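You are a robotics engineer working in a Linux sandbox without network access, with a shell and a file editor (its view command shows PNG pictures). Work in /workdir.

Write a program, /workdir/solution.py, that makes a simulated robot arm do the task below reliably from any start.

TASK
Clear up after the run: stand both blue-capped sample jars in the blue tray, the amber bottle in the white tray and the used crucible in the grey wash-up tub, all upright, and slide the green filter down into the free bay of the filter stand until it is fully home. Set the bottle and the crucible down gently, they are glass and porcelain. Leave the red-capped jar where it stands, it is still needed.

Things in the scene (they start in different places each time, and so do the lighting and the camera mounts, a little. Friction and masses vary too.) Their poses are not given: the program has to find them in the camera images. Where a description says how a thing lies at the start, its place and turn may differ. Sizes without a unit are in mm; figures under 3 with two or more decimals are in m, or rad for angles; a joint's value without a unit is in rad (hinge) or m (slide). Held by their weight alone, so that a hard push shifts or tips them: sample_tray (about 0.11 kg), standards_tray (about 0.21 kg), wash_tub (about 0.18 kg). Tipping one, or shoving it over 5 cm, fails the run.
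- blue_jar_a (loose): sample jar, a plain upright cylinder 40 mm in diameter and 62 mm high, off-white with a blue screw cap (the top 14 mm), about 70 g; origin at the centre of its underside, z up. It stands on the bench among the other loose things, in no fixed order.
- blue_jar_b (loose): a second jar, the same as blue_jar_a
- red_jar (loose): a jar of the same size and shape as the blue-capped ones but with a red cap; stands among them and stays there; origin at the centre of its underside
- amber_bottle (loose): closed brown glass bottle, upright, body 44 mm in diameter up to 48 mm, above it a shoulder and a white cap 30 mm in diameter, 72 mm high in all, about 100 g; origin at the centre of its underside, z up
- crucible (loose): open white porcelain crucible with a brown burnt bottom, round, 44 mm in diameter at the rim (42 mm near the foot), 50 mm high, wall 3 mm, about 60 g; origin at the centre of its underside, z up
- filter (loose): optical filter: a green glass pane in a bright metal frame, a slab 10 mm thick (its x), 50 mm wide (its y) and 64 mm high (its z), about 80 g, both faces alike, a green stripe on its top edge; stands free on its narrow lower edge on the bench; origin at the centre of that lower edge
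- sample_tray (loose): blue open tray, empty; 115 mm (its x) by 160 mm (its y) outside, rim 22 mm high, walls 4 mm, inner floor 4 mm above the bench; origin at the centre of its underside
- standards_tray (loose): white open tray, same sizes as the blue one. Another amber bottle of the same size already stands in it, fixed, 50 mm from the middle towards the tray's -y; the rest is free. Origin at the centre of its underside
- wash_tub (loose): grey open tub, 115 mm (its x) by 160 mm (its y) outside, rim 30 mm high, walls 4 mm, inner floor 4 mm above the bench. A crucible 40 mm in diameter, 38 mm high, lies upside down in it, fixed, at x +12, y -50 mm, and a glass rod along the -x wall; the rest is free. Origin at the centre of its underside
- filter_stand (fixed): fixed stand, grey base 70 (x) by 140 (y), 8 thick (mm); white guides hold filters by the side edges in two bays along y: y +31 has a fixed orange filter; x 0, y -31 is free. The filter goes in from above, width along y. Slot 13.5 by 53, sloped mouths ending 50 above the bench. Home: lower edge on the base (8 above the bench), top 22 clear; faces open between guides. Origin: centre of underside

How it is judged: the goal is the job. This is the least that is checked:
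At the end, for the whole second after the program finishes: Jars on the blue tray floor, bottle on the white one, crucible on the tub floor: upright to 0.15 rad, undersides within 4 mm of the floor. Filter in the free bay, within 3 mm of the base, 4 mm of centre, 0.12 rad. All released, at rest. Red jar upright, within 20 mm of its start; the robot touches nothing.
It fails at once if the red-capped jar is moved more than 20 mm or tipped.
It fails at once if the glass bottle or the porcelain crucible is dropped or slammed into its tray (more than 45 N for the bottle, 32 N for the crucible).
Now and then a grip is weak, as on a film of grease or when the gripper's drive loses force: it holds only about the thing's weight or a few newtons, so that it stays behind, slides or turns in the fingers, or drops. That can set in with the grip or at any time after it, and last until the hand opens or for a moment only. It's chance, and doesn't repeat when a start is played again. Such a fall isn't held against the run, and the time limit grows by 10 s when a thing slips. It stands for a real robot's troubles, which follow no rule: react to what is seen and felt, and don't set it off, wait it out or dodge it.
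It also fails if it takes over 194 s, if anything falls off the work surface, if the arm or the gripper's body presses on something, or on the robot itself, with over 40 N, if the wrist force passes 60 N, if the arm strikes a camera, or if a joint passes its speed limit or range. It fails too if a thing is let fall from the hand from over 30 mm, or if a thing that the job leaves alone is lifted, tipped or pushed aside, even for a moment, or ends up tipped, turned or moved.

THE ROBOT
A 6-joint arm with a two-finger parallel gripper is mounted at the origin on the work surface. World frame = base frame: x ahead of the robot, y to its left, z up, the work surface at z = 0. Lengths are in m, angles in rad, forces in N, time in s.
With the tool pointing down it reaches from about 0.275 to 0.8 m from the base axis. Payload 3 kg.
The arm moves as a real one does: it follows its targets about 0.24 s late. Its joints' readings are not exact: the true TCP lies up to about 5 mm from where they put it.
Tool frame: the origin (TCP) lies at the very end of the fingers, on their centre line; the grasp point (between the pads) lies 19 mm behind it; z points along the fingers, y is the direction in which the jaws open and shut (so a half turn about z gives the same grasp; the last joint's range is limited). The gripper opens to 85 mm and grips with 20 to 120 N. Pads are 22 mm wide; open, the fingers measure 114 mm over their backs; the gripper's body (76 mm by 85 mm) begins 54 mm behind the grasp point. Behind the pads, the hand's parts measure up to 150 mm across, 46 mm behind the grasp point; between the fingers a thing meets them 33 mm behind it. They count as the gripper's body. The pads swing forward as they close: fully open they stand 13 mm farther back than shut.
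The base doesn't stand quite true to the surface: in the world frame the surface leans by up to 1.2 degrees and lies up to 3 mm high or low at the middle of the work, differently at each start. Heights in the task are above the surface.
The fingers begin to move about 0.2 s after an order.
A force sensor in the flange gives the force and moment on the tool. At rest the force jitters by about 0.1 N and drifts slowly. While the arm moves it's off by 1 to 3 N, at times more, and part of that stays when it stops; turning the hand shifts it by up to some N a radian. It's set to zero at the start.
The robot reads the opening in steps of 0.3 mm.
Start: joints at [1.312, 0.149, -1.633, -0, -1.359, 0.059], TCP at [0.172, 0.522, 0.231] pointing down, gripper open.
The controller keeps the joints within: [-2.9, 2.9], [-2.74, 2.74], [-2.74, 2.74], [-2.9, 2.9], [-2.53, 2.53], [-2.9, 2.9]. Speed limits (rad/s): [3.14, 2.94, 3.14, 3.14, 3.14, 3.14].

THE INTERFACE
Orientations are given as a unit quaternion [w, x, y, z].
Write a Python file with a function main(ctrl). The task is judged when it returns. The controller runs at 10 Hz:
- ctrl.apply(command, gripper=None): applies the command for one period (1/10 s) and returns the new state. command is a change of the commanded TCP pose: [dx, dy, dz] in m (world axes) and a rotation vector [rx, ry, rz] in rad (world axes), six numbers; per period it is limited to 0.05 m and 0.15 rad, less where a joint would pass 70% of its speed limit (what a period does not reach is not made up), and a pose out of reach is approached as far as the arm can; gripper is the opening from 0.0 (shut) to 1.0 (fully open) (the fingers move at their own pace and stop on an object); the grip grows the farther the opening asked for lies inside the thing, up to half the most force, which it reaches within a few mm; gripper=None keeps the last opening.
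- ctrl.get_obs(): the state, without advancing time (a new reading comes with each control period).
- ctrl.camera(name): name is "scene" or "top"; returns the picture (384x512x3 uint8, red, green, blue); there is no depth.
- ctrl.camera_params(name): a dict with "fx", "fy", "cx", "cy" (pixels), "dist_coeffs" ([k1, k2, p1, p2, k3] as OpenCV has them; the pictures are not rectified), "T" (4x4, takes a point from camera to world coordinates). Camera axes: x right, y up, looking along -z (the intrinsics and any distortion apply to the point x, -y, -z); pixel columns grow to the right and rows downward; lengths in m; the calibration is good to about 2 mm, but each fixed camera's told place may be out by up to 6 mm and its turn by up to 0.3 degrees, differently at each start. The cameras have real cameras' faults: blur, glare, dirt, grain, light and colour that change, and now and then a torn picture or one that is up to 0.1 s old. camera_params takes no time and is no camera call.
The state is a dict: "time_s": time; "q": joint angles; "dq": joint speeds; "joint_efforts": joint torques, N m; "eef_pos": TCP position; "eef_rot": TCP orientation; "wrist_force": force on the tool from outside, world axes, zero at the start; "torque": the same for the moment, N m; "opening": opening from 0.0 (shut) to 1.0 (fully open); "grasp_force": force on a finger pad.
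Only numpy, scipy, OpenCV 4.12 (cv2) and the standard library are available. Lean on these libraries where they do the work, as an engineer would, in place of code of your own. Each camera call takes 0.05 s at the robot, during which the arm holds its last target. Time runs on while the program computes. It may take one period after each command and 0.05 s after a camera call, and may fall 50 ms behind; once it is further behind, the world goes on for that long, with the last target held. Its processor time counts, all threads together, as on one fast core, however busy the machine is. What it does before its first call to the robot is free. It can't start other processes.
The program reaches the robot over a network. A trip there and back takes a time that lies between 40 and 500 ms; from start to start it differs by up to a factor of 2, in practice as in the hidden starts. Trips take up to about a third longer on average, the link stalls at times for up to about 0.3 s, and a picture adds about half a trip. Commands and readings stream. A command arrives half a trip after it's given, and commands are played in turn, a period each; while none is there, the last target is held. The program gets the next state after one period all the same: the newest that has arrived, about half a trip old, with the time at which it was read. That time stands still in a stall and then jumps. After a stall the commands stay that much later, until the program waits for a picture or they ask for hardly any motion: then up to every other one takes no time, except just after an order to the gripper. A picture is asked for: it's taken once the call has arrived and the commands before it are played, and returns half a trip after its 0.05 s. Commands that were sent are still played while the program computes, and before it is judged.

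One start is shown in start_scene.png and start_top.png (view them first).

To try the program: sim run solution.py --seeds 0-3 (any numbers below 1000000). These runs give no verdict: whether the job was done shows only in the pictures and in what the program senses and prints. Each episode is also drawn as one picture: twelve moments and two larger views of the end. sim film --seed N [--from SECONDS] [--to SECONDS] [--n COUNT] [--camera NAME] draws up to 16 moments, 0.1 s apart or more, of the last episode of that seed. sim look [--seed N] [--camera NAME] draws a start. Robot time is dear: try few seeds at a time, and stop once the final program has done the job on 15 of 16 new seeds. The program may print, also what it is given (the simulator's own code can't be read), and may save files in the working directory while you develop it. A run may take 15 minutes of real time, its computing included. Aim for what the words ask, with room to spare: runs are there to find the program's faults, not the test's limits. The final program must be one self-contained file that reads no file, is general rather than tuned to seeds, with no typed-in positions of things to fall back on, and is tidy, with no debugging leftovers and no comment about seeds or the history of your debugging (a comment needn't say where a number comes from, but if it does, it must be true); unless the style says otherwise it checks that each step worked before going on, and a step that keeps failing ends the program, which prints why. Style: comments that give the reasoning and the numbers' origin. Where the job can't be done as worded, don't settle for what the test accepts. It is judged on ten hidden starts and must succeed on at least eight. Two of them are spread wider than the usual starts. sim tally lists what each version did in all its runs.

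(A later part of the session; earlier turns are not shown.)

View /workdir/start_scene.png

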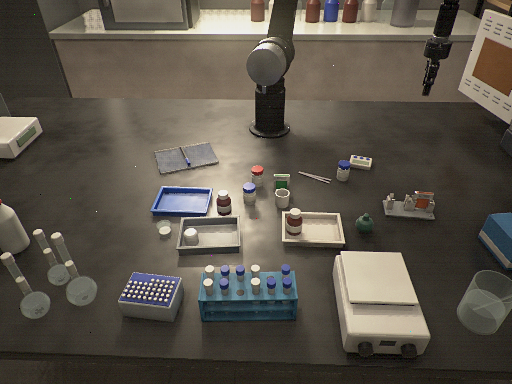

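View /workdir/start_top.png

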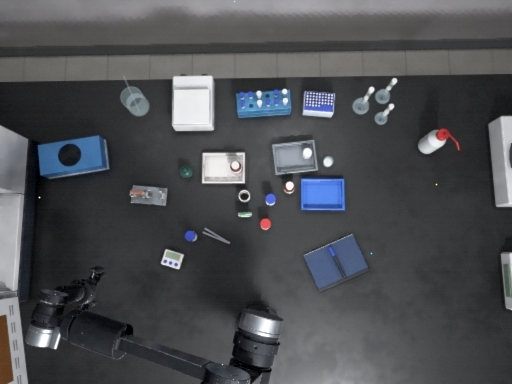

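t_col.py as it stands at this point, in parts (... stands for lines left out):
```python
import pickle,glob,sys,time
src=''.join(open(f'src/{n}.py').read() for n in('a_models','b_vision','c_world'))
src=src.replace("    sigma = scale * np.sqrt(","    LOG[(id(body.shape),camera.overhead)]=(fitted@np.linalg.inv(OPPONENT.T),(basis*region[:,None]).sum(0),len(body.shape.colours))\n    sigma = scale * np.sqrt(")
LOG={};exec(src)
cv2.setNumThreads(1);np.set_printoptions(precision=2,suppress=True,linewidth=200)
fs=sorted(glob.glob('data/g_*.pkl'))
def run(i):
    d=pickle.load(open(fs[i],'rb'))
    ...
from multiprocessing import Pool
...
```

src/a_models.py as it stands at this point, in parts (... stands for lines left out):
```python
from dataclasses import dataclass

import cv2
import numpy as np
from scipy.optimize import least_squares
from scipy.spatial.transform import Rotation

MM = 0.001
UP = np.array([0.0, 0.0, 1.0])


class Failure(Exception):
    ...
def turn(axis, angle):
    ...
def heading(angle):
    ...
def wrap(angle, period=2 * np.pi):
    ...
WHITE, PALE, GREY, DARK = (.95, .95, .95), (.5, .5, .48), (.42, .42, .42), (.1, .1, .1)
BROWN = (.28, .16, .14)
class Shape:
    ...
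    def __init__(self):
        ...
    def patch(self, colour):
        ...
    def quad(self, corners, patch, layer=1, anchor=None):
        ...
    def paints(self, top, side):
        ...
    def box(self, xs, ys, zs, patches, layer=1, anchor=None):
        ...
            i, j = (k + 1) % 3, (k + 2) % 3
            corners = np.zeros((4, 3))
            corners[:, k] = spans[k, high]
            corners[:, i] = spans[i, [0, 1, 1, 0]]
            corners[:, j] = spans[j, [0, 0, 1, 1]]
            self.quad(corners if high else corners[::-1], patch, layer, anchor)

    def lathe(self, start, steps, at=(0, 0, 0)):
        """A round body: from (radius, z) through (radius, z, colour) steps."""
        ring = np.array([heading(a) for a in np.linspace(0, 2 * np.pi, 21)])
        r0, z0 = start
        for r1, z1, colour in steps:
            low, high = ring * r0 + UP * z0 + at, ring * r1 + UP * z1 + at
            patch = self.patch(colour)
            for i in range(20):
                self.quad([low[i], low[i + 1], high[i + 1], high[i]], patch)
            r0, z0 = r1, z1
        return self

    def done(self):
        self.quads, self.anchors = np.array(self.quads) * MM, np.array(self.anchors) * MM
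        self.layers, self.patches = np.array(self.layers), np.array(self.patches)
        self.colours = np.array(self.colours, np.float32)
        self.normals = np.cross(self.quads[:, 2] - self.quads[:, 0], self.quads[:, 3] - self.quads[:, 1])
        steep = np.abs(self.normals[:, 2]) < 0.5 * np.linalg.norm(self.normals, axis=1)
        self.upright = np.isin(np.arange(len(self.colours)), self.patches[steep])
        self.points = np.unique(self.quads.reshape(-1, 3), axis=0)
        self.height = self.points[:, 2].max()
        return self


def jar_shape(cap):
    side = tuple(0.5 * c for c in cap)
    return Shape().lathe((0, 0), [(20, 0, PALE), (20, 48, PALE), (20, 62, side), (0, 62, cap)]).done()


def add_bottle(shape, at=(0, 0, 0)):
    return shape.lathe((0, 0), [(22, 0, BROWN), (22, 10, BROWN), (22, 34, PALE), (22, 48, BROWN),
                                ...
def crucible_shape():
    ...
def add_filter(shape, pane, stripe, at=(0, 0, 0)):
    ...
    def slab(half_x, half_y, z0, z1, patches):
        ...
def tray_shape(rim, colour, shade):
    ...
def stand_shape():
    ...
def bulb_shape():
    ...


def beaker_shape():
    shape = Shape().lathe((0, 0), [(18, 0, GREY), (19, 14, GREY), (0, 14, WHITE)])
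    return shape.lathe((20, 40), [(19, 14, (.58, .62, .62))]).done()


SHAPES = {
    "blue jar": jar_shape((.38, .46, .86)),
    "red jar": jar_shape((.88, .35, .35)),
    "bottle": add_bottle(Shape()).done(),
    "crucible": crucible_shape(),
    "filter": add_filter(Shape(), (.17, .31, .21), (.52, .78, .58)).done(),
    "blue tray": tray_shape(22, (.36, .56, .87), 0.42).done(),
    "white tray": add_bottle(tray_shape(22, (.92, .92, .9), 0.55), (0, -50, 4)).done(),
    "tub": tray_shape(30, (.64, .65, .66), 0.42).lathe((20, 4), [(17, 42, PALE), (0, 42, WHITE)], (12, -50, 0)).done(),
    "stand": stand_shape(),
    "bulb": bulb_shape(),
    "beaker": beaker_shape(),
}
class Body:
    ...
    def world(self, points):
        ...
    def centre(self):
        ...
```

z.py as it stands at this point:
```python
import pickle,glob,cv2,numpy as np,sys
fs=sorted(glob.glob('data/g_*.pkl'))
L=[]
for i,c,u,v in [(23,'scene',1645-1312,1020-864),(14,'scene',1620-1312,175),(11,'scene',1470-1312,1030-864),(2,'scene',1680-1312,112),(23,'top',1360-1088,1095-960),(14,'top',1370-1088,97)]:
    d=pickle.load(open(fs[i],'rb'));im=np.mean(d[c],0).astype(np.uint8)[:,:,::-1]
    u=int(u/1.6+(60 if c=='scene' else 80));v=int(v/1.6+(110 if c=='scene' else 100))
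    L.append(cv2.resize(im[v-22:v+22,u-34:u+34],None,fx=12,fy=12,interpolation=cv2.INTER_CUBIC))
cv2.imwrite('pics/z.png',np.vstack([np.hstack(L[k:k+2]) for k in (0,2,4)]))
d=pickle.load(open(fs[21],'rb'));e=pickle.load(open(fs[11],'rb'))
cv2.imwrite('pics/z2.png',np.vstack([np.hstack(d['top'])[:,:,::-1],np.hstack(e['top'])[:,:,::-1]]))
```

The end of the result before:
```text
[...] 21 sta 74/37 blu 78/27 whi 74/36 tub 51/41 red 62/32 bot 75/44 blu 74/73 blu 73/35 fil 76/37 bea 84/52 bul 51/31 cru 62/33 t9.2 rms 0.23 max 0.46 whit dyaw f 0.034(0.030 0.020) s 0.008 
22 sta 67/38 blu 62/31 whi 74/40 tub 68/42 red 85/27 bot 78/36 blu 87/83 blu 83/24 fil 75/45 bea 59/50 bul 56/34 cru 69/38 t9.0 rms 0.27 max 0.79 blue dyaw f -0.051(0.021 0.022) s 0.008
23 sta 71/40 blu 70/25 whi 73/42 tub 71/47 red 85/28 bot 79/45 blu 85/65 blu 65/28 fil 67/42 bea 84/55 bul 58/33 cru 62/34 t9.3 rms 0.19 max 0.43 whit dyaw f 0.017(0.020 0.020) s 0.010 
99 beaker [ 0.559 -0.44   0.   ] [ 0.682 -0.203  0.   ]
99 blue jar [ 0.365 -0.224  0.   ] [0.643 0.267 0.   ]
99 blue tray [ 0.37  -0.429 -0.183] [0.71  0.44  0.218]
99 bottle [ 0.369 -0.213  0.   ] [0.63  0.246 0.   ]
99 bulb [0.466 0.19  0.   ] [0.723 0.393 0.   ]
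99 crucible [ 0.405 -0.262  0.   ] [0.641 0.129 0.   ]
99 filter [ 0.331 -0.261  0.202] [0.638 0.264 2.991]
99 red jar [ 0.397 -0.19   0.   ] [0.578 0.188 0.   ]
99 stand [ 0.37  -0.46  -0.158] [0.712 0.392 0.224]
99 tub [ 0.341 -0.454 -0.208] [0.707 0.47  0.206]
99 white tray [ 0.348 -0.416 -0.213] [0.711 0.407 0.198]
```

```bash
cd /workdir; cat > src/x_exp.py <<'E'
import pickle
def main(ctrl):
    cams=[Camera(ctrl.camera_params(n)) for n in('scene','top')]
    ims=[c.develop([ctrl.camera(n) for _ in range(4)]) for c,n in zip(cams,('scene','top'))]
    w=World(cams);w.survey(ims)
    o=ctrl.get_obs();S=dict(p=np.array(o['eef_pos']),R=Rotation.from_quat(o['eef_rot'],scalar_first=True),o=o);log=[];pics={}
    def step(p,R,g=None,tag=''):
        S['o']=o=ctrl.apply(np.r_[p-S['p'],(R*S['R'].inv()).as_rotvec()],g);S['p']=p.copy();S['R']=R
        log.append((tag,o['time_s'],*(p*1000),*((o['eef_pos']-p)*1000),*o['wrist_force'],*o['torque'],o['opening']*85,o['grasp_force']))
    def move(p,yaw,T,tag):
        p0,R0=S['p'],S['R'];R=Rotation.from_euler('xz',[np.pi,yaw]);d=(R*R0.inv()).as_rotvec()
        for s in np.arange(1,T*10+1)/(T*10):
            s=s*s*(3-2*s);step(p0+s*(p-p0),Rotation.from_rotvec(d*s)*R0,tag=tag)
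    def wait(n,g=None,tag='wait'):
        for _ in range(n):step(S['p'],S['R'],g,tag)
    j=w.body(w.find('blue jar')).pos;t=w.body(w.find('blue tray')).pos
    move(j+UP*.12,np.pi/2,3,'go');wait(8,.85);move(j+UP*.03,np.pi/2,1.5,'down');wait(6)
    wait(15,.4,'close');move(j+UP*.05,np.pi/2,.6,'lift');wait(10);pics['a']=ctrl.camera('scene')
    move(j+UP*.13,np.pi/2,1,'up');move(t+UP*.13,np.pi/2,2,'carry');move(t+UP*.044,np.pi/2,1.2,'lower');wait(8)
    f0=S['o']['wrist_force'][2]
    for i in range(50):
        step(S['p']-UP*.0004,S['R'],tag='touch')
        if S['o']['wrist_force'][2]-f0>8:break
    wait(12);wait(10,.7,'open');move(t+UP*.13,np.pi/2,1,'up');wait(3);pics['b']=ctrl.camera('scene')
    np.set_printoptions(precision=2,suppress=True,linewidth=200)
    open('data/exp.txt','w').write('\n'.join('%6s '%l[0]+' '.join('%7.2f'%x for x in l[1:]) for l in log))
    cv2.imwrite('pics/z.png',cv2.resize(np.vstack([pics[k][80:280,100:400,::-1] for k in 'ab']),None,fx=4,fy=4,interpolation=cv2.INTER_CUBIC))
E
cat src/{a_models,b_vision,c_world,x_exp}.py > exp.py; sim run exp.py --seeds 0; awk 'NR<60&&NR%3==0||NR>=55&&NR<92||NR>=92&&NR<135&&NR%2==0||NR>=135' data/exp.txt
```

View /workdir/pics/z.png

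```text
seed 0: ran (29.43 s, 5.25 s of it while the program computed)
  peaks (forces smoothed over 0.04 s; joint_speed as a share of its limit): {'wrist_N': 19.79, 'joint_speed': 0.23}
seed 0 drawn, picture: /workdir/pics/film_25_0.png
1 run
    go    7.11  184.91  511.60  227.75  -13.13   10.63    2.99   -0.05    0.20   -0.15    0.01   -0.01    0.01   85.02    0.00
    go    7.41  220.69  482.76  219.61  -37.23   31.08    9.21   -1.08    0.93   -0.04    0.01    0.03    0.01   85.02    0.00
    go    7.71  273.41  440.26  207.61  -56.00   46.12   13.66   -1.16    1.36   -0.52    0.03    0.04    0.01   85.02    0.00
    go    8.01  337.43  388.65  193.05  -69.60   57.66   16.91   -1.42    0.14   -0.43    0.03    0.04    0.01   85.02    0.00
    go    8.31  407.10  332.49  177.19  -76.74   64.26   20.41   -1.72    0.17   -0.24    0.03    0.07    0.01   85.02    0.00
    go    8.61  476.78  276.33  161.34  -79.91   63.24   20.55   -1.81   -0.79   -1.47   -0.01    0.06   -0.00   85.02    0.00
    go    8.91  540.80  224.73  146.78  -75.22   58.97   19.32   -1.61   -0.46    0.35    0.02    0.03   -0.00   85.02    0.00
    go    9.21  593.52  182.23  134.78  -63.55   49.42   17.16   -2.81   -0.59   -1.16    0.01    0.06    0.00   85.02    0.00
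    go    9.51  629.30  153.39  126.64  -45.08   34.49   13.19   -2.37    0.25   -0.48   -0.01    0.05    0.01   85.02    0.00
    go    9.81  642.48  142.77  123.64  -18.26   14.90    7.09   -1.75   -0.13    0.30   -0.01    0.05    0.01   85.02    0.00
  wait   10.11  642.48  142.77  123.64   -2.30    1.73    0.98   -2.21    0.80    0.39    0.03    0.06   -0.01   85.02    0.00
  wait   10.41  642.48  142.77  123.64   -0.10    0.24    0.75   -2.37    0.34    0.01    0.00    0.07    0.01   72.33    0.00
  down   10.71  642.48  142.77  122.50    0.20    0.04    1.81   -2.18    0.36   -0.07    0.02    0.07    0.00   72.33    0.00
  down   11.01  642.48  142.77  107.86   -0.15    0.41   15.41   -2.01    0.42   -0.21    0.02    0.06    0.01   72.33    0.00
  down   11.31  642.48  142.77   83.14    2.14    0.99   29.12   -2.20   -0.09    0.29    0.02    0.06    0.00   72.33    0.00
  down   11.61  642.48  142.77   56.98    0.39    0.45   29.64   -2.78    0.04    0.52    0.01    0.08    0.02   72.33    0.00
  down   11.91  642.48  142.77   38.02    0.15    0.38   22.69   -1.27    0.23    0.54    0.02    0.04    0.00   72.33    0.00
  wait   12.21  642.48  142.77   33.64    0.05    0.33    7.59   -2.22    0.02    0.21    0.01    0.06   -0.00   72.33    0.00
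  wait   12.31  642.48  142.77   33.64   -0.02    0.36    3.97   -2.37    0.65    0.12    0.03    0.09   -0.01   72.33    0.00
  wait   12.41  642.48  142.77   33.64   -0.01    0.34    2.05   -2.86    0.53   -0.07   -0.00    0.09    0.01   72.33    0.00
  wait   12.51  642.48  142.77   33.64    0.12    0.35    1.29   -1.79    0.71    0.11    0.00    0.06    0.02   72.33    0.00
  wait   12.61  642.48  142.77   33.64    0.20    0.41    1.03   -1.82    0.46    0.26    0.01    0.06   -0.00   72.33    0.00
  wait   12.71  642.48  142.77   33.64    0.14    0.41    0.80   -1.74    0.49    0.26    0.02    0.07    0.01   72.33    0.00
 close   12.81  642.48  142.77   33.64    0.16    0.39    0.75   -1.46    1.03    0.20    0.01    0.06   -0.00   72.33    0.00
 close   12.91  642.48  142.77   33.64    0.12    0.38    0.64   -1.75    0.38    0.23    0.01    0.05    0.02   72.33    0.00
 close   13.01  642.48  142.77   33.64    0.12    0.39    0.58   -1.45    0.28    0.35    0.00    0.07   -0.00   72.33    0.00
 close   13.11  642.48  142.77   33.64    0.06    0.36    0.53   -1.54    0.49    0.13    0.01    0.07    0.00   60.66    0.00
 close   13.21  642.48  142.77   33.64    0.16    0.37    0.59    0.80    0.20    0.32    0.01   -0.13   -0.01   45.69    0.07
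 close   13.31  642.48  142.77   33.64    0.35    0.43    0.76   -2.00    0.51   15.75    0.05    0.11    0.00   38.32   58.20
 close   13.41  642.48  142.77   33.64    0.37    0.40    0.80   -2.23    0.30   15.91    0.05    0.11   -0.00   38.32   58.18
 close   13.51  642.48  142.77   33.64    0.38    0.45    0.79   -2.18    0.55   16.01    0.08    0.13    0.00   38.32   58.19
 close   13.61  642.48  142.77   33.64    0.38    0.46    0.81   -2.11    0.66   16.09    0.05    0.13    0.01   38.32   58.19
 close   13.71  642.48  142.77   33.64    0.34    0.41    0.78   -2.15    0.45   16.10    0.07    0.12   -0.00   38.32   58.19
 close   13.81  642.48  142.77   33.64    0.34    0.47    0.78   -2.44    0.57   15.98    0.06    0.11   -0.00   38.32   58.19
 close   13.91  642.48  142.77   33.64    0.38    0.41    0.79   -2.20    0.55   16.20    0.06    0.11    0.01   38.32   58.19
 close   14.01  642.48  142.77   33.64    0.35    0.44    0.79   -2.35    0.62   16.04    0.06    0.12    0.00   38.32   58.19
 close   14.11  642.48  142.77   33.64    0.37    0.44    0.82   -2.26    0.63   16.07    0.06    0.12    0.00   38.32   58.19
 close   14.21  642.48  142.77   33.64    0.34    0.44    0.79   -2.21    0.51   16.24    0.06    0.13    0.01   38.32   58.19
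  lift   14.31  642.48  142.77   35.13    0.35    0.44   -0.68   -2.17    0.47   16.02    0.06    0.12    0.02   38.32   58.19
  lift   14.41  642.48  142.77   38.83    0.34    0.46   -4.43   -2.39    0.67   16.10    0.06    0.13    0.01   38.32   58.19
  lift   14.51  642.48  142.77   43.64    0.38    0.42   -9.19   -2.22    0.74   16.13    0.05    0.12    0.01   38.32   58.19
  lift   14.61  642.48  142.77   48.46    0.36    0.43  -14.00   -2.28    0.50   16.09    0.06    0.13    0.00   38.32   58.19
  lift   14.71  642.48  142.77   52.16    0.32    0.43  -17.73    0.55    1.02   14.14    0.17   -0.45    0.01   38.32   58.37
  lift   14.81  642.48  142.77   53.64   -1.56   -0.09  -18.47   -1.67    0.36   -0.42   -0.00    0.06   -0.00   38.07   60.12
  wait   14.91  642.48  142.77   53.64   -3.37   -0.57  -14.51   -2.46   -0.34   -1.72   -0.01    0.06    0.01   38.07   60.13
  wait   15.01  642.48  142.77   53.64   -3.41   -0.58   -9.13   -2.78    0.05   -1.11    0.01    0.08    0.01   38.07   60.13
  wait   15.11  642.48  142.77   53.64   -1.85   -0.15   -4.25   -2.54    0.41   -0.30   -0.00    0.08    0.00   38.07   60.13
  wait   15.21  642.48  142.77   53.64   -0.73    0.12   -1.67   -2.40   -0.21   -0.48   -0.00    0.08    0.00   38.07   60.13
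  wait   15.31  642.48  142.77   53.64   -0.41    0.20   -0.67   -2.21   -0.16   -0.97   -0.01    0.06    0.01   38.07   60.13
  wait   15.41  642.48  142.77   53.64   -0.30    0.28   -0.25   -2.25   -0.32   -0.96   -0.01    0.08    0.01   38.07   60.13
  wait   15.51  642.48  142.77   53.64   -0.17    0.27    0.01   -2.49   -0.25   -1.26   -0.01    0.08    0.01   38.07   60.13
  wait   15.61  642.48  142.77   53.64   -0.06    0.36    0.26   -2.33   -0.32   -1.24   -0.02    0.07    0.01   38.07   60.13
  wait   15.71  642.48  142.77   53.64    0.03    0.35    0.41   -1.78    0.13   -1.05   -0.00    0.06    0.01   38.07   60.13
  wait   15.81  642.48  142.77   53.64    0.03    0.35    0.43   -1.97   -0.26   -1.27    0.01    0.07   -0.01   38.07   60.13
    up   16.12  642.48  142.77   55.88    0.08    0.40   -1.72   -2.03    0.19   -1.39    0.00    0.06    0.01   38.07   60.13
    up   16.22  642.48  142.77   61.96    0.06    0.38   -7.79   -2.13    0.16   -1.21   -0.00    0.07    0.02   38.07   60.13
    up   16.42  642.48  142.77   81.80   -0.17    0.32  -24.49   -2.56   -0.26   -1.66    0.02    0.07    0.01   38.07   60.13
    up   16.62  642.48  142.77  105.48    0.03    0.35  -34.69   -2.56   -0.12   -1.56    0.01    0.07   -0.01   38.07   60.13
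    up   16.82  642.48  142.77  125.32    0.24    0.44  -34.18   -1.84    0.36   -0.88   -0.00    0.07    0.01   38.07   60.13
    up   17.02  642.48  142.77  133.64    0.44    0.48  -20.80   -2.35    0.39   -0.40    0.00    0.08   -0.00   38.07   60.13
 carry   17.22  639.43  148.56  133.75    3.42   -5.28   -5.70   -2.13    0.12   -1.13    0.01    0.08    0.01   38.07   60.13
 carry   17.42  631.15  164.28  134.05   11.12  -21.17   -0.92   -2.26   -0.31   -1.84   -0.02    0.09   -0.00   38.07   60.13
 carry   17.62  618.95  187.45  134.49   21.47  -35.69    2.93   -1.47    0.09   -0.96   -0.03    0.04    0.01   38.07   60.13
 carry   17.82  604.13  215.58  135.02   23.13  -44.15    0.82   -1.93   -0.28   -0.75    0.02    0.05   -0.00   38.07   60.13
 carry   18.02  588.01  246.19  135.59   25.81  -48.99    0.06   -2.31    0.17   -1.18   -0.02    0.03    0.00   38.07   60.13
 carry   18.22  571.89  276.81  136.17   27.07  -50.53   -0.14   -2.72   -1.43   -0.94   -0.02    0.07    0.01   38.07   60.13
 carry   18.42  557.07  304.94  136.70   26.11  -48.26   -0.12   -2.88    0.05   -0.05   -0.01    0.07   -0.00   38.07   60.13
 carry   18.62  544.87  328.11  137.13   22.75  -41.86   -0.12   -2.89    0.97   -0.95    0.02    0.09    0.01   38.07   60.13
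 carry   18.82  536.59  343.83  137.43   17.10  -31.54   -0.21   -2.35    1.29   -0.83    0.01    0.07    0.02   38.07   60.13
 carry   19.02  533.54  349.62  137.54    8.40  -17.41   -0.32   -1.96   -0.57   -1.10    0.01    0.08    0.01   38.07   60.13
 lower   19.22  533.54  349.62  131.17    2.51   -4.82    7.71   -2.18    0.85   -0.10    0.03    0.06    0.01   38.07   60.14
 lower   19.42  533.54  349.62  115.24    0.96   -0.73   22.82   -2.03    0.11   -0.61    0.02    0.05    0.01   38.07   60.13
 lower   19.62  533.54  349.62   94.54    2.79    1.45   34.97   -1.45    0.77    0.15    0.02    0.05    0.01   38.07   60.14
 lower   19.82  533.54  349.62   73.83    1.12    0.54   35.68   -2.68   -0.48   -0.15    0.00    0.09    0.01   38.07   60.13
 lower   20.02  533.54  349.62   57.91    0.55    0.24   30.40   -2.32    0.62   -1.40    0.02    0.08    0.01   38.07   60.14
 lower   20.22  533.54  349.62   51.54    0.31    0.15   17.85   -2.84   -0.29   -0.46   -0.01    0.08    0.00   38.07   60.14
  wait   20.42  533.54  349.62   51.54    0.17   -0.01    5.44   -1.59    0.17   -0.74    0.00    0.07    0.00   38.07   60.14
  wait   20.52  533.54  349.62   51.54    0.18    0.02    2.72   -1.93    0.11   -0.64    0.02    0.06   -0.00   38.07   60.14
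  wait   20.62  533.54  349.62   51.54    0.30    0.09    1.65   -1.46    0.41   -0.75    0.01    0.06   -0.00   38.07   60.14
  wait   20.72  533.54  349.62   51.54    0.38    0.18    1.27   -1.56    0.40   -0.64    0.01    0.05   -0.00   38.07   60.13
  wait   20.82  533.54  349.62   51.54    0.34    0.17    0.97   -1.72    0.40   -0.35    0.02    0.06    0.01   38.07   60.13
  wait   20.92  533.54  349.62   51.54    0.30    0.15    0.81   -2.16    0.50   -0.59    0.01    0.05   -0.01   38.07   60.14
  wait   21.02  533.54  349.62   51.54    0.30    0.15    0.74   -2.06    0.54   -0.32    0.02    0.06    0.00   38.07   60.13
 touch   21.12  533.54  349.62   51.14    0.10    0.32    1.02   -2.01    0.66   -0.67    0.02    0.08    0.00   38.07   60.14
 touch   21.22  533.54  349.62   50.74   -0.03    0.45    1.36   -1.68    0.26   -0.17    0.02    0.07    0.00   38.07   60.13
 touch   21.32  533.54  349.62   50.34   -0.00    0.42    1.62   -2.16    0.77   -0.69    0.03    0.09    0.01   38.07   60.13
 touch   21.42  533.54  349.62   49.94    0.01    0.42    1.77   -1.98    0.72   -0.07    0.02    0.06   -0.00   38.07   60.13
 touch   21.52  533.54  349.62   49.54   -0.05    0.43    1.81   -2.03    0.63   -0.32    0.04    0.07    0.00   38.07   60.13
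 touch   21.62  533.54  349.62   49.14   -0.05    0.45    1.82   -1.93    0.67   -0.74    0.01    0.07   -0.01   38.07   60.14
 touch   21.72  533.54  349.62   48.74   -0.05    0.40    1.80   -1.68    0.58   -0.77    0.02    0.07   -0.01   38.07   60.13
 touch   21.82  533.54  349.62   48.34    0.01    0.40    1.85   -1.50    0.94   -0.55    0.03    0.06    0.00   38.07   60.13
 touch   21.92  533.54  349.62   47.94   -0.01    0.42    1.87   -1.94    0.60   -0.04    0.03    0.06    0.00   38.07   60.14
 touch   22.02  533.54  349.62   47.54   -0.03    0.39    1.84   -1.92    0.63   -0.46    0.02    0.06   -0.00   38.07   60.14
 touch   22.12  533.54  349.62   47.14   -0.01    0.44    1.90   -1.91    0.43   -0.38    0.03    0.08    0.00   38.07   60.14
 touch   22.22  533.54  349.62   46.74   -0.00    0.41    1.88   -2.00    0.53   -0.45    0.02    0.07   -0.00   38.07   60.13
 touch   22.32  533.54  349.62   46.34   -0.02    0.42    1.88   -2.06    0.81   -0.33    0.00    0.06   -0.00   38.07   60.14
 touch   22.42  533.54  349.62   45.94   -0.01    0.39    1.85   -2.06    0.75   -0.41    0.02    0.07    0.00   38.07   60.14
 touch   22.52  533.54  349.62   45.54   -0.04    0.37    1.83   -2.02    1.08   -0.31    0.03    0.07   -0.01   38.07   60.14
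 touch   22.62  533.54  349.62   45.14   -0.02    0.41    1.85   -2.12    0.42   -0.43    0.01    0.07    0.01   38.07   60.14
 touch   22.72  533.54  349.62   44.74   -0.00    0.44    1.88   -1.85    0.19   -0.68    0.01    0.06    0.00   38.07   60.13
 touch   22.82  533.54  349.62   44.34   -0.05    0.39    1.83   -1.60    0.96   -0.87    0.02    0.06    0.00   38.07   60.14
 touch   22.92  533.54  349.62   43.94    0.01    0.39    1.86   -1.92    0.62   -0.35    0.03    0.07    0.01   38.07   60.14
 touch   23.02  533.54  349.62   43.54   -0.02    0.41    1.86   -2.05    0.28   -0.06    0.02    0.07   -0.01   38.07   60.14
 touch   23.12  533.54  349.62   43.14   -0.05    0.45    1.87   -1.93   -0.01   -0.27    0.01    0.07    0.01   38.07   60.13
 touch   23.22  533.54  349.62   42.74   -0.00    0.41    1.88   -2.27    0.43   -0.37    0.01    0.09    0.00   38.07   60.14
 touch   23.32  533.54  349.62   42.34   -0.05    0.43    1.84   -2.10    0.47   -0.41    0.02    0.07    0.00   38.07   60.14
 touch   23.42  533.54  349.62   41.94    0.00    0.40    1.85   -2.25    0.46   -0.42    0.02    0.08    0.01   38.07   60.14
 touch   23.52  533.54  349.62   41.54   -0.02    0.44    1.87   -2.32    0.73   -0.30    0.00    0.07   -0.01   38.07   60.14
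 touch   23.62  533.54  349.62   41.14    0.01    0.44    1.89   -2.22    0.01   -0.66   -0.00    0.08    0.01   38.07   60.13
 touch   23.72  533.54  349.62   40.74   -0.01    0.39    1.86   -2.44    0.00   -0.19   -0.01    0.07    0.01   38.07   60.14
 touch   23.82  533.54  349.62   40.34   -0.04    0.38    1.82   -2.15   -0.11   -0.59    0.01    0.08   -0.00   38.07   60.14
 touch   23.92  533.54  349.62   39.94   -0.04    0.42    1.86   -2.16   -0.09   -0.70    0.01    0.07   -0.00   38.07   60.13
 touch   24.02  533.54  349.62   39.54   -0.06    0.40    1.83   -2.31    0.29   -1.08   -0.00    0.07   -0.00   38.07   60.14
 touch   24.12  533.54  349.62   39.14   -0.02    0.42    1.86   -1.87    0.29   -0.76    0.01    0.06    0.01   38.07   60.14
 touch   24.22  533.54  349.62   38.74    0.01    0.42    2.15   -2.40   -0.49    4.69   -0.12    0.18    0.00   38.07   60.18
 touch   24.32  533.54  349.62   38.34   -0.00    0.39    2.50   -2.97   -0.78    8.35   -0.18    0.25   -0.02   38.07   60.44
  wait   24.42  533.54  349.62   38.34    0.04    0.45    2.52   -4.52   -1.81   12.70   -0.34    0.55   -0.00   38.07   60.92
  wait   24.52  533.54  349.62   38.34    0.14    0.52    2.48   -5.19   -1.96   15.86   -0.42    0.66   -0.03   38.07   61.23
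  wait   24.62  533.54  349.62   38.34    0.16    0.49    2.45   -5.61   -1.91   17.52   -0.46    0.77   -0.02   38.07   61.40
  wait   24.72  533.54  349.62   38.34    0.14    0.49    2.44   -5.96   -2.29   18.25   -0.49    0.83   -0.00   38.07   61.49
  wait   24.82  533.54  349.62   38.34    0.14    0.51    2.44   -6.22   -2.32   18.75   -0.50    0.86   -0.01   38.07   61.52
  wait   24.92  533.54  349.62   38.34    0.16    0.52    2.46   -6.16   -2.30   18.95   -0.50    0.86   -0.01   38.07   61.54
  wait   25.02  533.54  349.62   38.34    0.19    0.51    2.47   -6.20   -2.07   19.17   -0.51    0.88   -0.01   38.07   61.55
  wait   25.12  533.54  349.62   38.34    0.16    0.52    2.44   -6.25   -2.63   19.11   -0.52    0.87   -0.00   38.07   61.55
  wait   25.22  533.54  349.62   38.34    0.16    0.51    2.46   -6.11   -2.42   19.15   -0.50    0.88   -0.02   38.07   61.55
  wait   25.32  533.54  349.62   38.34    0.18    0.49    2.45   -6.06   -2.35   18.99   -0.50    0.88   -0.01   38.07   61.55
  wait   25.42  533.54  349.62   38.34    0.12    0.51    2.41   -6.05   -2.31   19.07   -0.50    0.86   -0.03   38.07   61.55
  wait   25.52  533.54  349.62   38.34    0.16    0.54    2.48   -6.13   -2.13   18.95   -0.50    0.88   -0.02   38.07   61.55
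  open   25.62  533.54  349.62   38.34    0.15    0.58    2.45   -6.01   -2.42   18.94   -0.51    0.88   -0.02   38.07   61.55
  open   25.72  533.54  349.62   38.34    0.17    0.53    2.46   -6.35   -2.10   18.91   -0.52    0.87   -0.01   38.07   61.55
  open   25.82  533.54  349.62   38.34    0.16    0.51    2.45   -6.33   -2.34   19.09   -0.51    0.87   -0.03   38.07   61.55
  open   25.92  533.54  349.62   38.34    0.42    0.71    1.14   -1.74    0.37    0.28    0.02    0.05    0.01   50.00    0.00
  open   26.02  533.54  349.62   38.34    0.05    0.50    0.31   -2.02    0.14    0.77    0.00    0.08   -0.00   59.39    0.00
  open   26.12  533.54  349.62   38.34    0.08    0.45    0.24   -2.01    0.24    0.90    0.01    0.05    0.01   59.39    0.00
  open   26.22  533.54  349.62   38.34    0.09    0.43    0.24   -2.22    0.40    0.55    0.02    0.07   -0.00   59.39    0.00
  open   26.32  533.54  349.62   38.34    0.28    0.12    0.22   -2.06    0.10    0.26   -0.01    0.08    0.01   59.39    0.00
  open   26.42  533.54  349.62   38.34    0.30    0.13    0.25   -2.02    0.16    0.26    0.02    0.07   -0.01   59.39    0.00
  open   26.52  533.54  349.62   38.34    0.27    0.13    0.25   -2.26    0.33    0.29   -0.01    0.07    0.01   59.39    0.00
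    up   26.62  533.54  349.62   41.12    0.34    0.13   -2.49   -2.10    0.17    0.15    0.01    0.07    0.01   59.39    0.00
    up   26.72  533.54  349.62   48.66    0.31    0.11  -10.07   -2.00    0.19    0.25   -0.00    0.08   -0.01   59.39    0.00
    up   26.82  533.54  349.62   59.77    0.30    0.11  -21.17   -1.97    0.10    0.33    0.01    0.08    0.02   59.39    0.00
    up   26.92  533.54  349.62   73.26    0.10   -0.06  -34.64   -1.72    0.55   -0.03    0.02    0.04    0.01   59.39    0.00
    up   26.92  533.54  349.62   87.94    0.10   -0.06  -49.32   -1.72    0.55   -0.03    0.02    0.04    0.01   59.39    0.00
    up   26.92  533.54  349.62  102.62    0.10   -0.06  -64.00   -1.72    0.55   -0.03    0.02    0.04    0.01   59.39    0.00
    up   27.22  533.54  349.62  116.11   -1.36   -1.08  -52.54   -2.21    0.65   -0.10    0.03    0.06    0.00   59.39    0.00
    up   27.32  533.54  349.62  127.22   -0.11   -0.22  -56.45   -1.64    0.56   -1.31    0.02    0.06   -0.01   59.39    0.00
    up   27.42  533.54  349.62  134.76   -0.50   -0.52  -56.24   -2.27    0.28   -0.27    0.00    0.08    0.00   59.39    0.00
    up   27.52  533.54  349.62  137.54   -0.26   -0.26  -47.04   -1.43    0.95   -0.00    0.02    0.07   -0.01   59.39    0.00
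  wait   27.62  533.54  349.62  137.54    0.34    0.17  -33.34   -2.25    0.74   -0.20    0.02    0.08    0.01   59.39    0.00
  wait   27.72  533.54  349.62  137.54    0.64    0.37  -20.80   -2.10    0.59   -0.63   -0.01    0.07    0.01   59.39    0.00
  wait   27.82  533.54  349.62  137.54    0.65    0.38  -10.97   -1.92    0.60   -0.25    0.02    0.06    0.00   59.39    0.00
```

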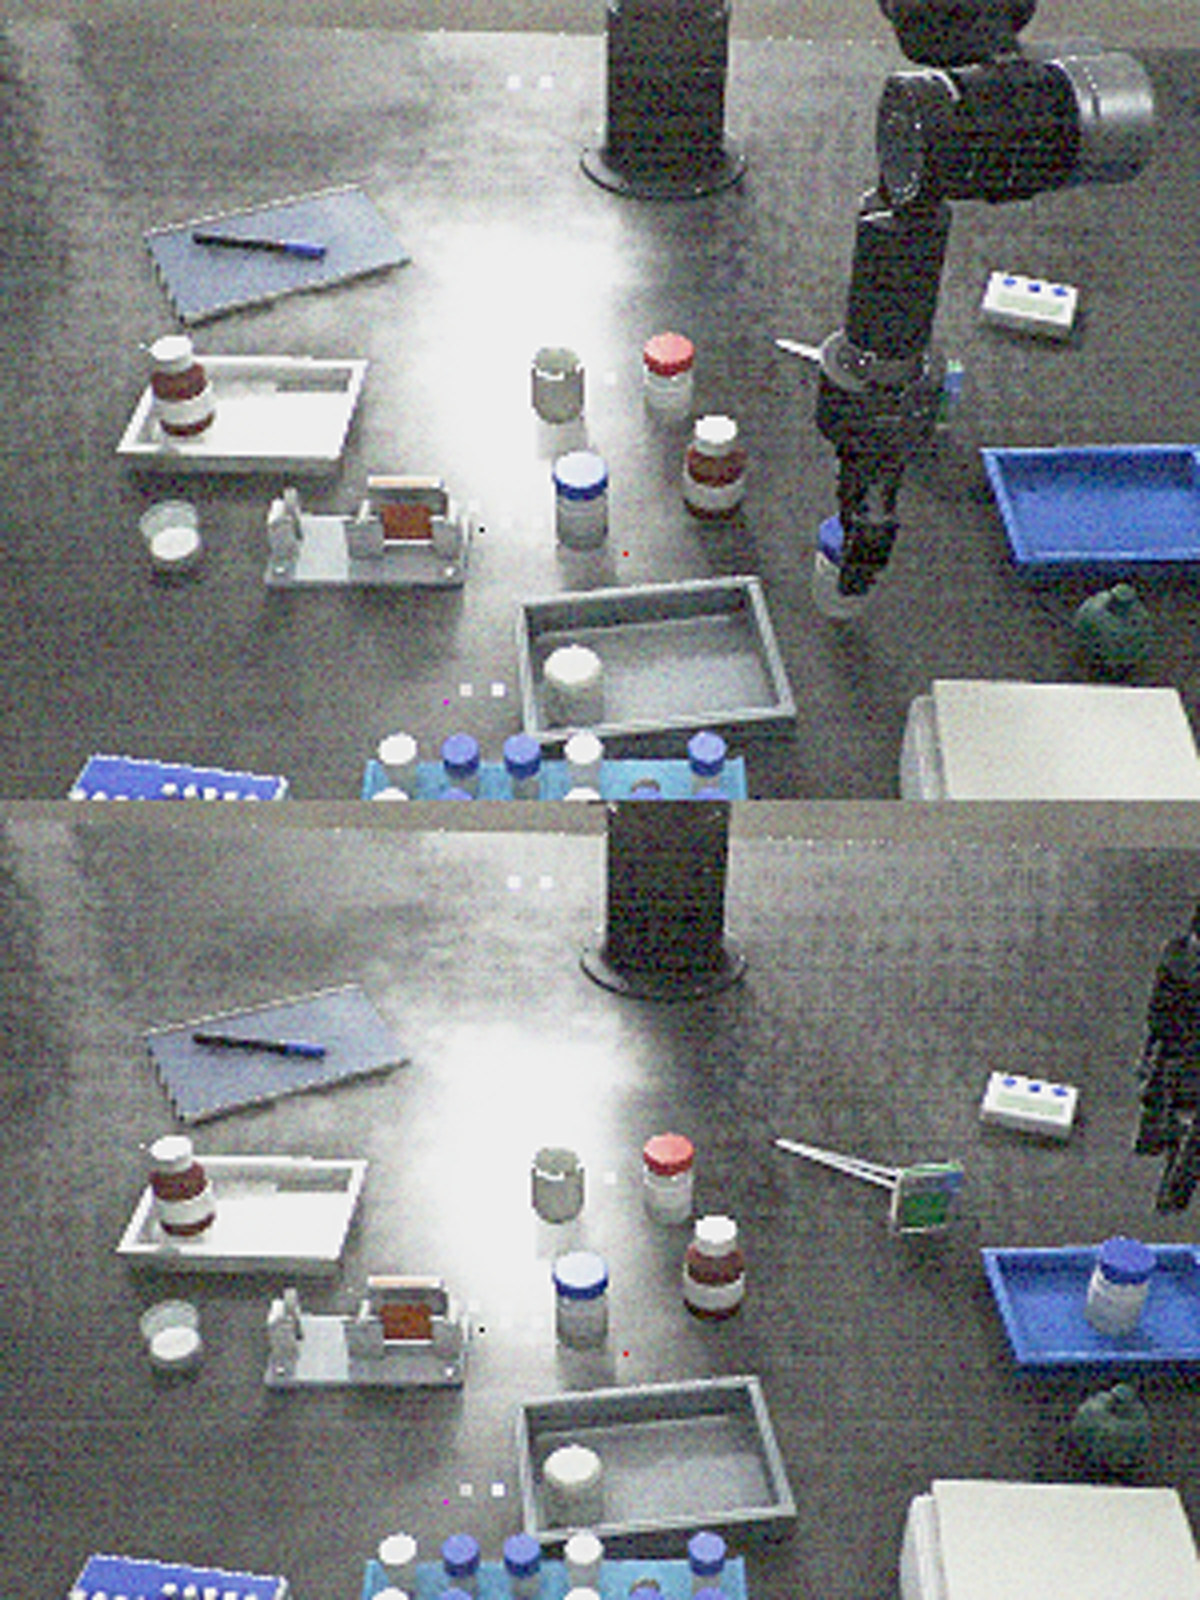

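```bash
cd /workdir; python3 - <<'E'
s=open('src/x_exp.py').read()
a=s.index("    ims=");b=s.index("    o=ctrl.get_obs()");s=s[:a]+s[b:]
s=s[:s.index("    j=w.body")]+'''    out=[]
    for yaw,g,T in((0,0,3),(0,.8,.1),(np.pi/2,.8,1.2),(np.pi/2,.1,.1)):
        move(np.array([.6,0,.13]),yaw,T,'');wait(10,g);out.append((ctrl.get_obs(),[ctrl.camera('scene') for _ in range(3)]))
    pickle.dump((ctrl.camera_params('scene'),out),open('data/hand.pkl','wb'))
'''
open('src/x_exp.py','w').write(s)
E
cat src/{a_models,b_vision,c_world,x_exp}.py > exp.py; sim run exp.py --seeds 8; cat > t_hand.py <<'E'
import pickle
exec(''.join(open(f'src/{n}.py').read() for n in('a_models','b_vision')))
p,out=pickle.load(open('data/hand.pkl','rb'));c=Camera(p);L=[]
for o,fr in out:
    im=c.develop(fr);t=o['eef_pos']
    # rectified to the plane x = tcp x, 4 px per mm
    y,z=np.meshgrid(np.arange(-90,90,.25),np.arange(160,-30,-.25));P=t+np.dstack([0*y,y,z])*MM;uv=c.project(P).astype(np.float32)
    r=(np.clip(cv2.remap(im,uv[...,0],uv[...,1],cv2.INTER_CUBIC),0,1)**.6*255).astype(np.uint8)[:,:,::-1].copy()
    for k in range(-80,90,20):cv2.line(r,((k+90)*4,0),((k+90)*4,760),(0,200,200) if k else (0,0,255),1)
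    for k in range(0,160,20):cv2.line(r,(0,(160-k)*4),(720,(160-k)*4),(0,200,200) if k else (0,0,255),1)
    L.append(r)
cv2.imwrite('pics/z.png',np.vstack([np.hstack(L[:2]),np.hstack(L[2:])]))
E
python3 t_hand.py
```

View /workdir/pics/z.png

```text
seed 8: ran (12.32 s)
  peaks (forces smoothed over 0.04 s; joint_speed as a share of its limit): {'wrist_N': 0.55, 'joint_speed': 0.47}
seed 8 drawn, picture: /workdir/pics/film_26_8.png
1 run
```

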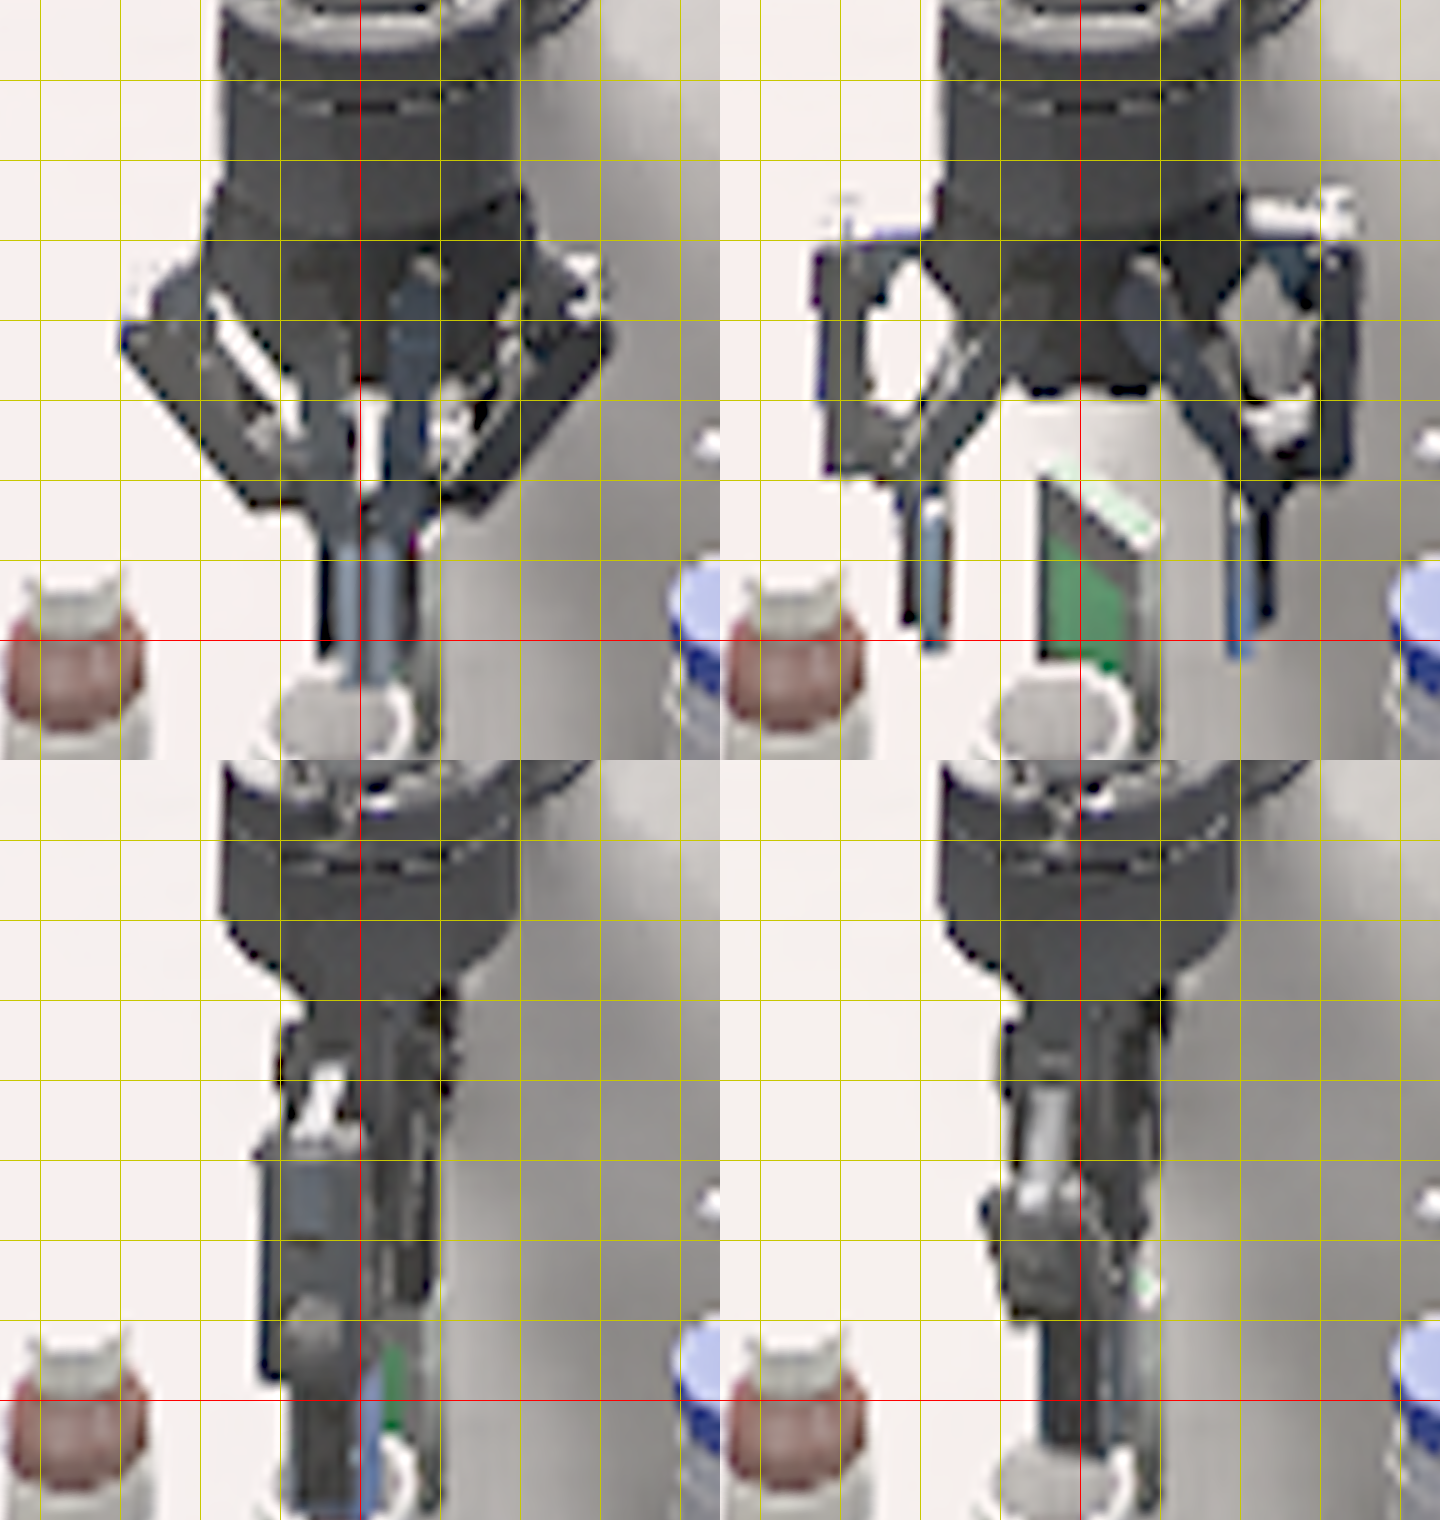

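```bash
cd /workdir; python3 - <<'E'
s=open('src/a_models.py').read()
s=s.replace("from dataclasses import dataclass\n","from dataclasses import dataclass\nfrom functools import cached_property, lru_cache\n")
s=s.replace("from scipy.spatial.transform","from scipy.spatial.distance import cdist\nfrom scipy.spatial.transform")
s=s.replace('''    def lathe(''','''    def bar(self, start, end, half_x, half_thick, patch):
        """A link between two (y, z) points."""
        first = len(self.quads)
        run = np.subtract(end, start)
        self.box((-half_x, half_x), (-half_thick, np.hypot(*run) + half_thick), (-half_thick, half_thick), [patch] * 6)
        rot = turn([1, 0, 0], np.arctan2(run[1], run[0]))
        for i in range(first, len(self.quads)):
            self.quads[i] = self.quads[i] @ rot.T + [0, *start]
            self.anchors[i] = self.quads[i].mean(0)

    def lathe(''')
s=s.replace('''        return self


def jar_shape''','''        return self

    @cached_property
    def cloud(self):
        """Points about 5 mm apart along all edges, for clearance checks."""
        edges = zip(self.quads.reshape(-1, 3), np.roll(self.quads, 1, axis=1).reshape(-1, 3))
        points = np.vstack([np.linspace(a, b, int(np.linalg.norm(b - a) / (5 * MM)) + 2) for a, b in edges])
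        return points[np.unique(np.round(points / (5 * MM)), axis=0, return_index=True)[1]]


def jar_shape''')
s=s.replace('''SHAPES = {''','''@lru_cache
def hand_shape(opening_mm):
    """The gripper in the hand frame: origin at the TCP, z up the wrist, jaws
    along y. The linkage gives the task's 13 mm swing and 150 mm span when open,
    and was checked against pictures of the hand."""
    shape = Shape()
    black, pad, half = shape.patch(DARK), shape.patch((.2, .24, .3)), opening_mm / 2
    back = 57.2 - np.sqrt(57.5 ** 2 - (half - 5.7) ** 2)
    crank = 0.67 - 0.8 * half / 42.5
    for s in (-1, 1):
        shape.box((-11, 11), (s * half, s * (half + 7)), (back, back + 37), [pad] * 6)
        shape.box((-8, 8), (s * (half + 7), s * (half + 13)), (back + 4, back + 46), [black] * 6)
        knuckle = (s * (30.6 + 31.8 * np.cos(crank)), 107.7 - 31.8 * np.sin(crank))
        heel, toe = (s * (half + 25.5), back + 51), (s * (half + 7.5), back + 44)
        shape.bar(toe, (s * 13.2, 101.7), 19, 5, black)
        shape.bar(toe, heel, 9, 5, black)
        shape.bar(heel, knuckle, 13, 5.5, black)
        shape.bar(knuckle, (s * 30.6, 107.7), 7, 5.5, black)
    shape.box((-15, 15), (-20, 20), (73, 105), [black] * 6)
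    shape.box((-15, 15), (-38, 38), (102, 130), [black] * 6)
    return shape.lathe((15, 110), [(37, 130, DARK), (37, 175, DARK), (0, 175, DARK)]).done()


SHAPES = {''')
open('src/a_models.py','w').write(s)
E
cat >> t_hand.py <<'E'
L=[]
for o,fr in out:
    im=c.develop(fr);R=Rotation.from_quat(o['eef_rot'],scalar_first=True).as_matrix()@np.diag([1,-1,-1]);b=Body(hand_shape(round(o['opening']*85)),o['eef_pos'],R)
    s=refine(c,im,b,steps=8);d=s.pixel-c.project(b.centre);print(d,s)
    lo=c.project(b.centre).astype(int)-[36,40];cv=paint([b],c.eye,lambda p:c.project(p)+d-lo,(72,80),8)
    r=(np.clip(cv2.resize(im[lo[1]:lo[1]+80,lo[0]:lo[0]+72],None,fx=8,fy=8,interpolation=cv2.INTER_CUBIC),0,1)**.6*255).astype(np.uint8)[:,:,::-1].copy()
    r[cv2.Canny((cv>0).astype(np.uint8)*255,50,100)>0]=(0,0,255);L.append(r)
cv2.imwrite('pics/z.png',np.hstack(L))
d=pickle.load(open(sorted(__import__('glob').glob('data/g_*'))[0],'rb'));print(d['top_p']['T'][:3,3])
cv2.imwrite('pics/z2.png',np.hstack([cv2.resize(d['scene'][0][220:370,180:450,::-1],None,fx=3,fy=3),cv2.resize(d['top'][0][50:200,130:400,::-1],None,fx=3,fy=3)]))
E
python3 t_hand.py
```

View /workdir/pics/z.png

View /workdir/pics/z2.png

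```text
[1.19329376 2.92474897] Sighting(pixel=array([264.76798268, 164.0904584 ]), sigma=0.21523122573424208, angle=0.0, angle_sigma=1000.0, quality=np.float64(0.5560307854396946))
[0.95787884 1.93950681] Sighting(pixel=array([264.51579979, 163.10344196]), sigma=0.2124555006115513, angle=0.0, angle_sigma=1000.0, quality=np.float64(0.5606132387220772))
[1.24143683 2.32757721] Sighting(pixel=array([264.47749647, 163.55942768]), sigma=0.2234097312021987, angle=0.0, angle_sigma=1000.0, quality=np.float64(0.5719982380706126))
[1.27922458 2.23956741] Sighting(pixel=array([264.65258589, 163.48577546]), sigma=0.22242743446817098, angle=0.0, angle_sigma=1000.0, quality=np.float64(0.5580278626958953))
[ 0.26041186 -0.00685359  1.68257014]
```

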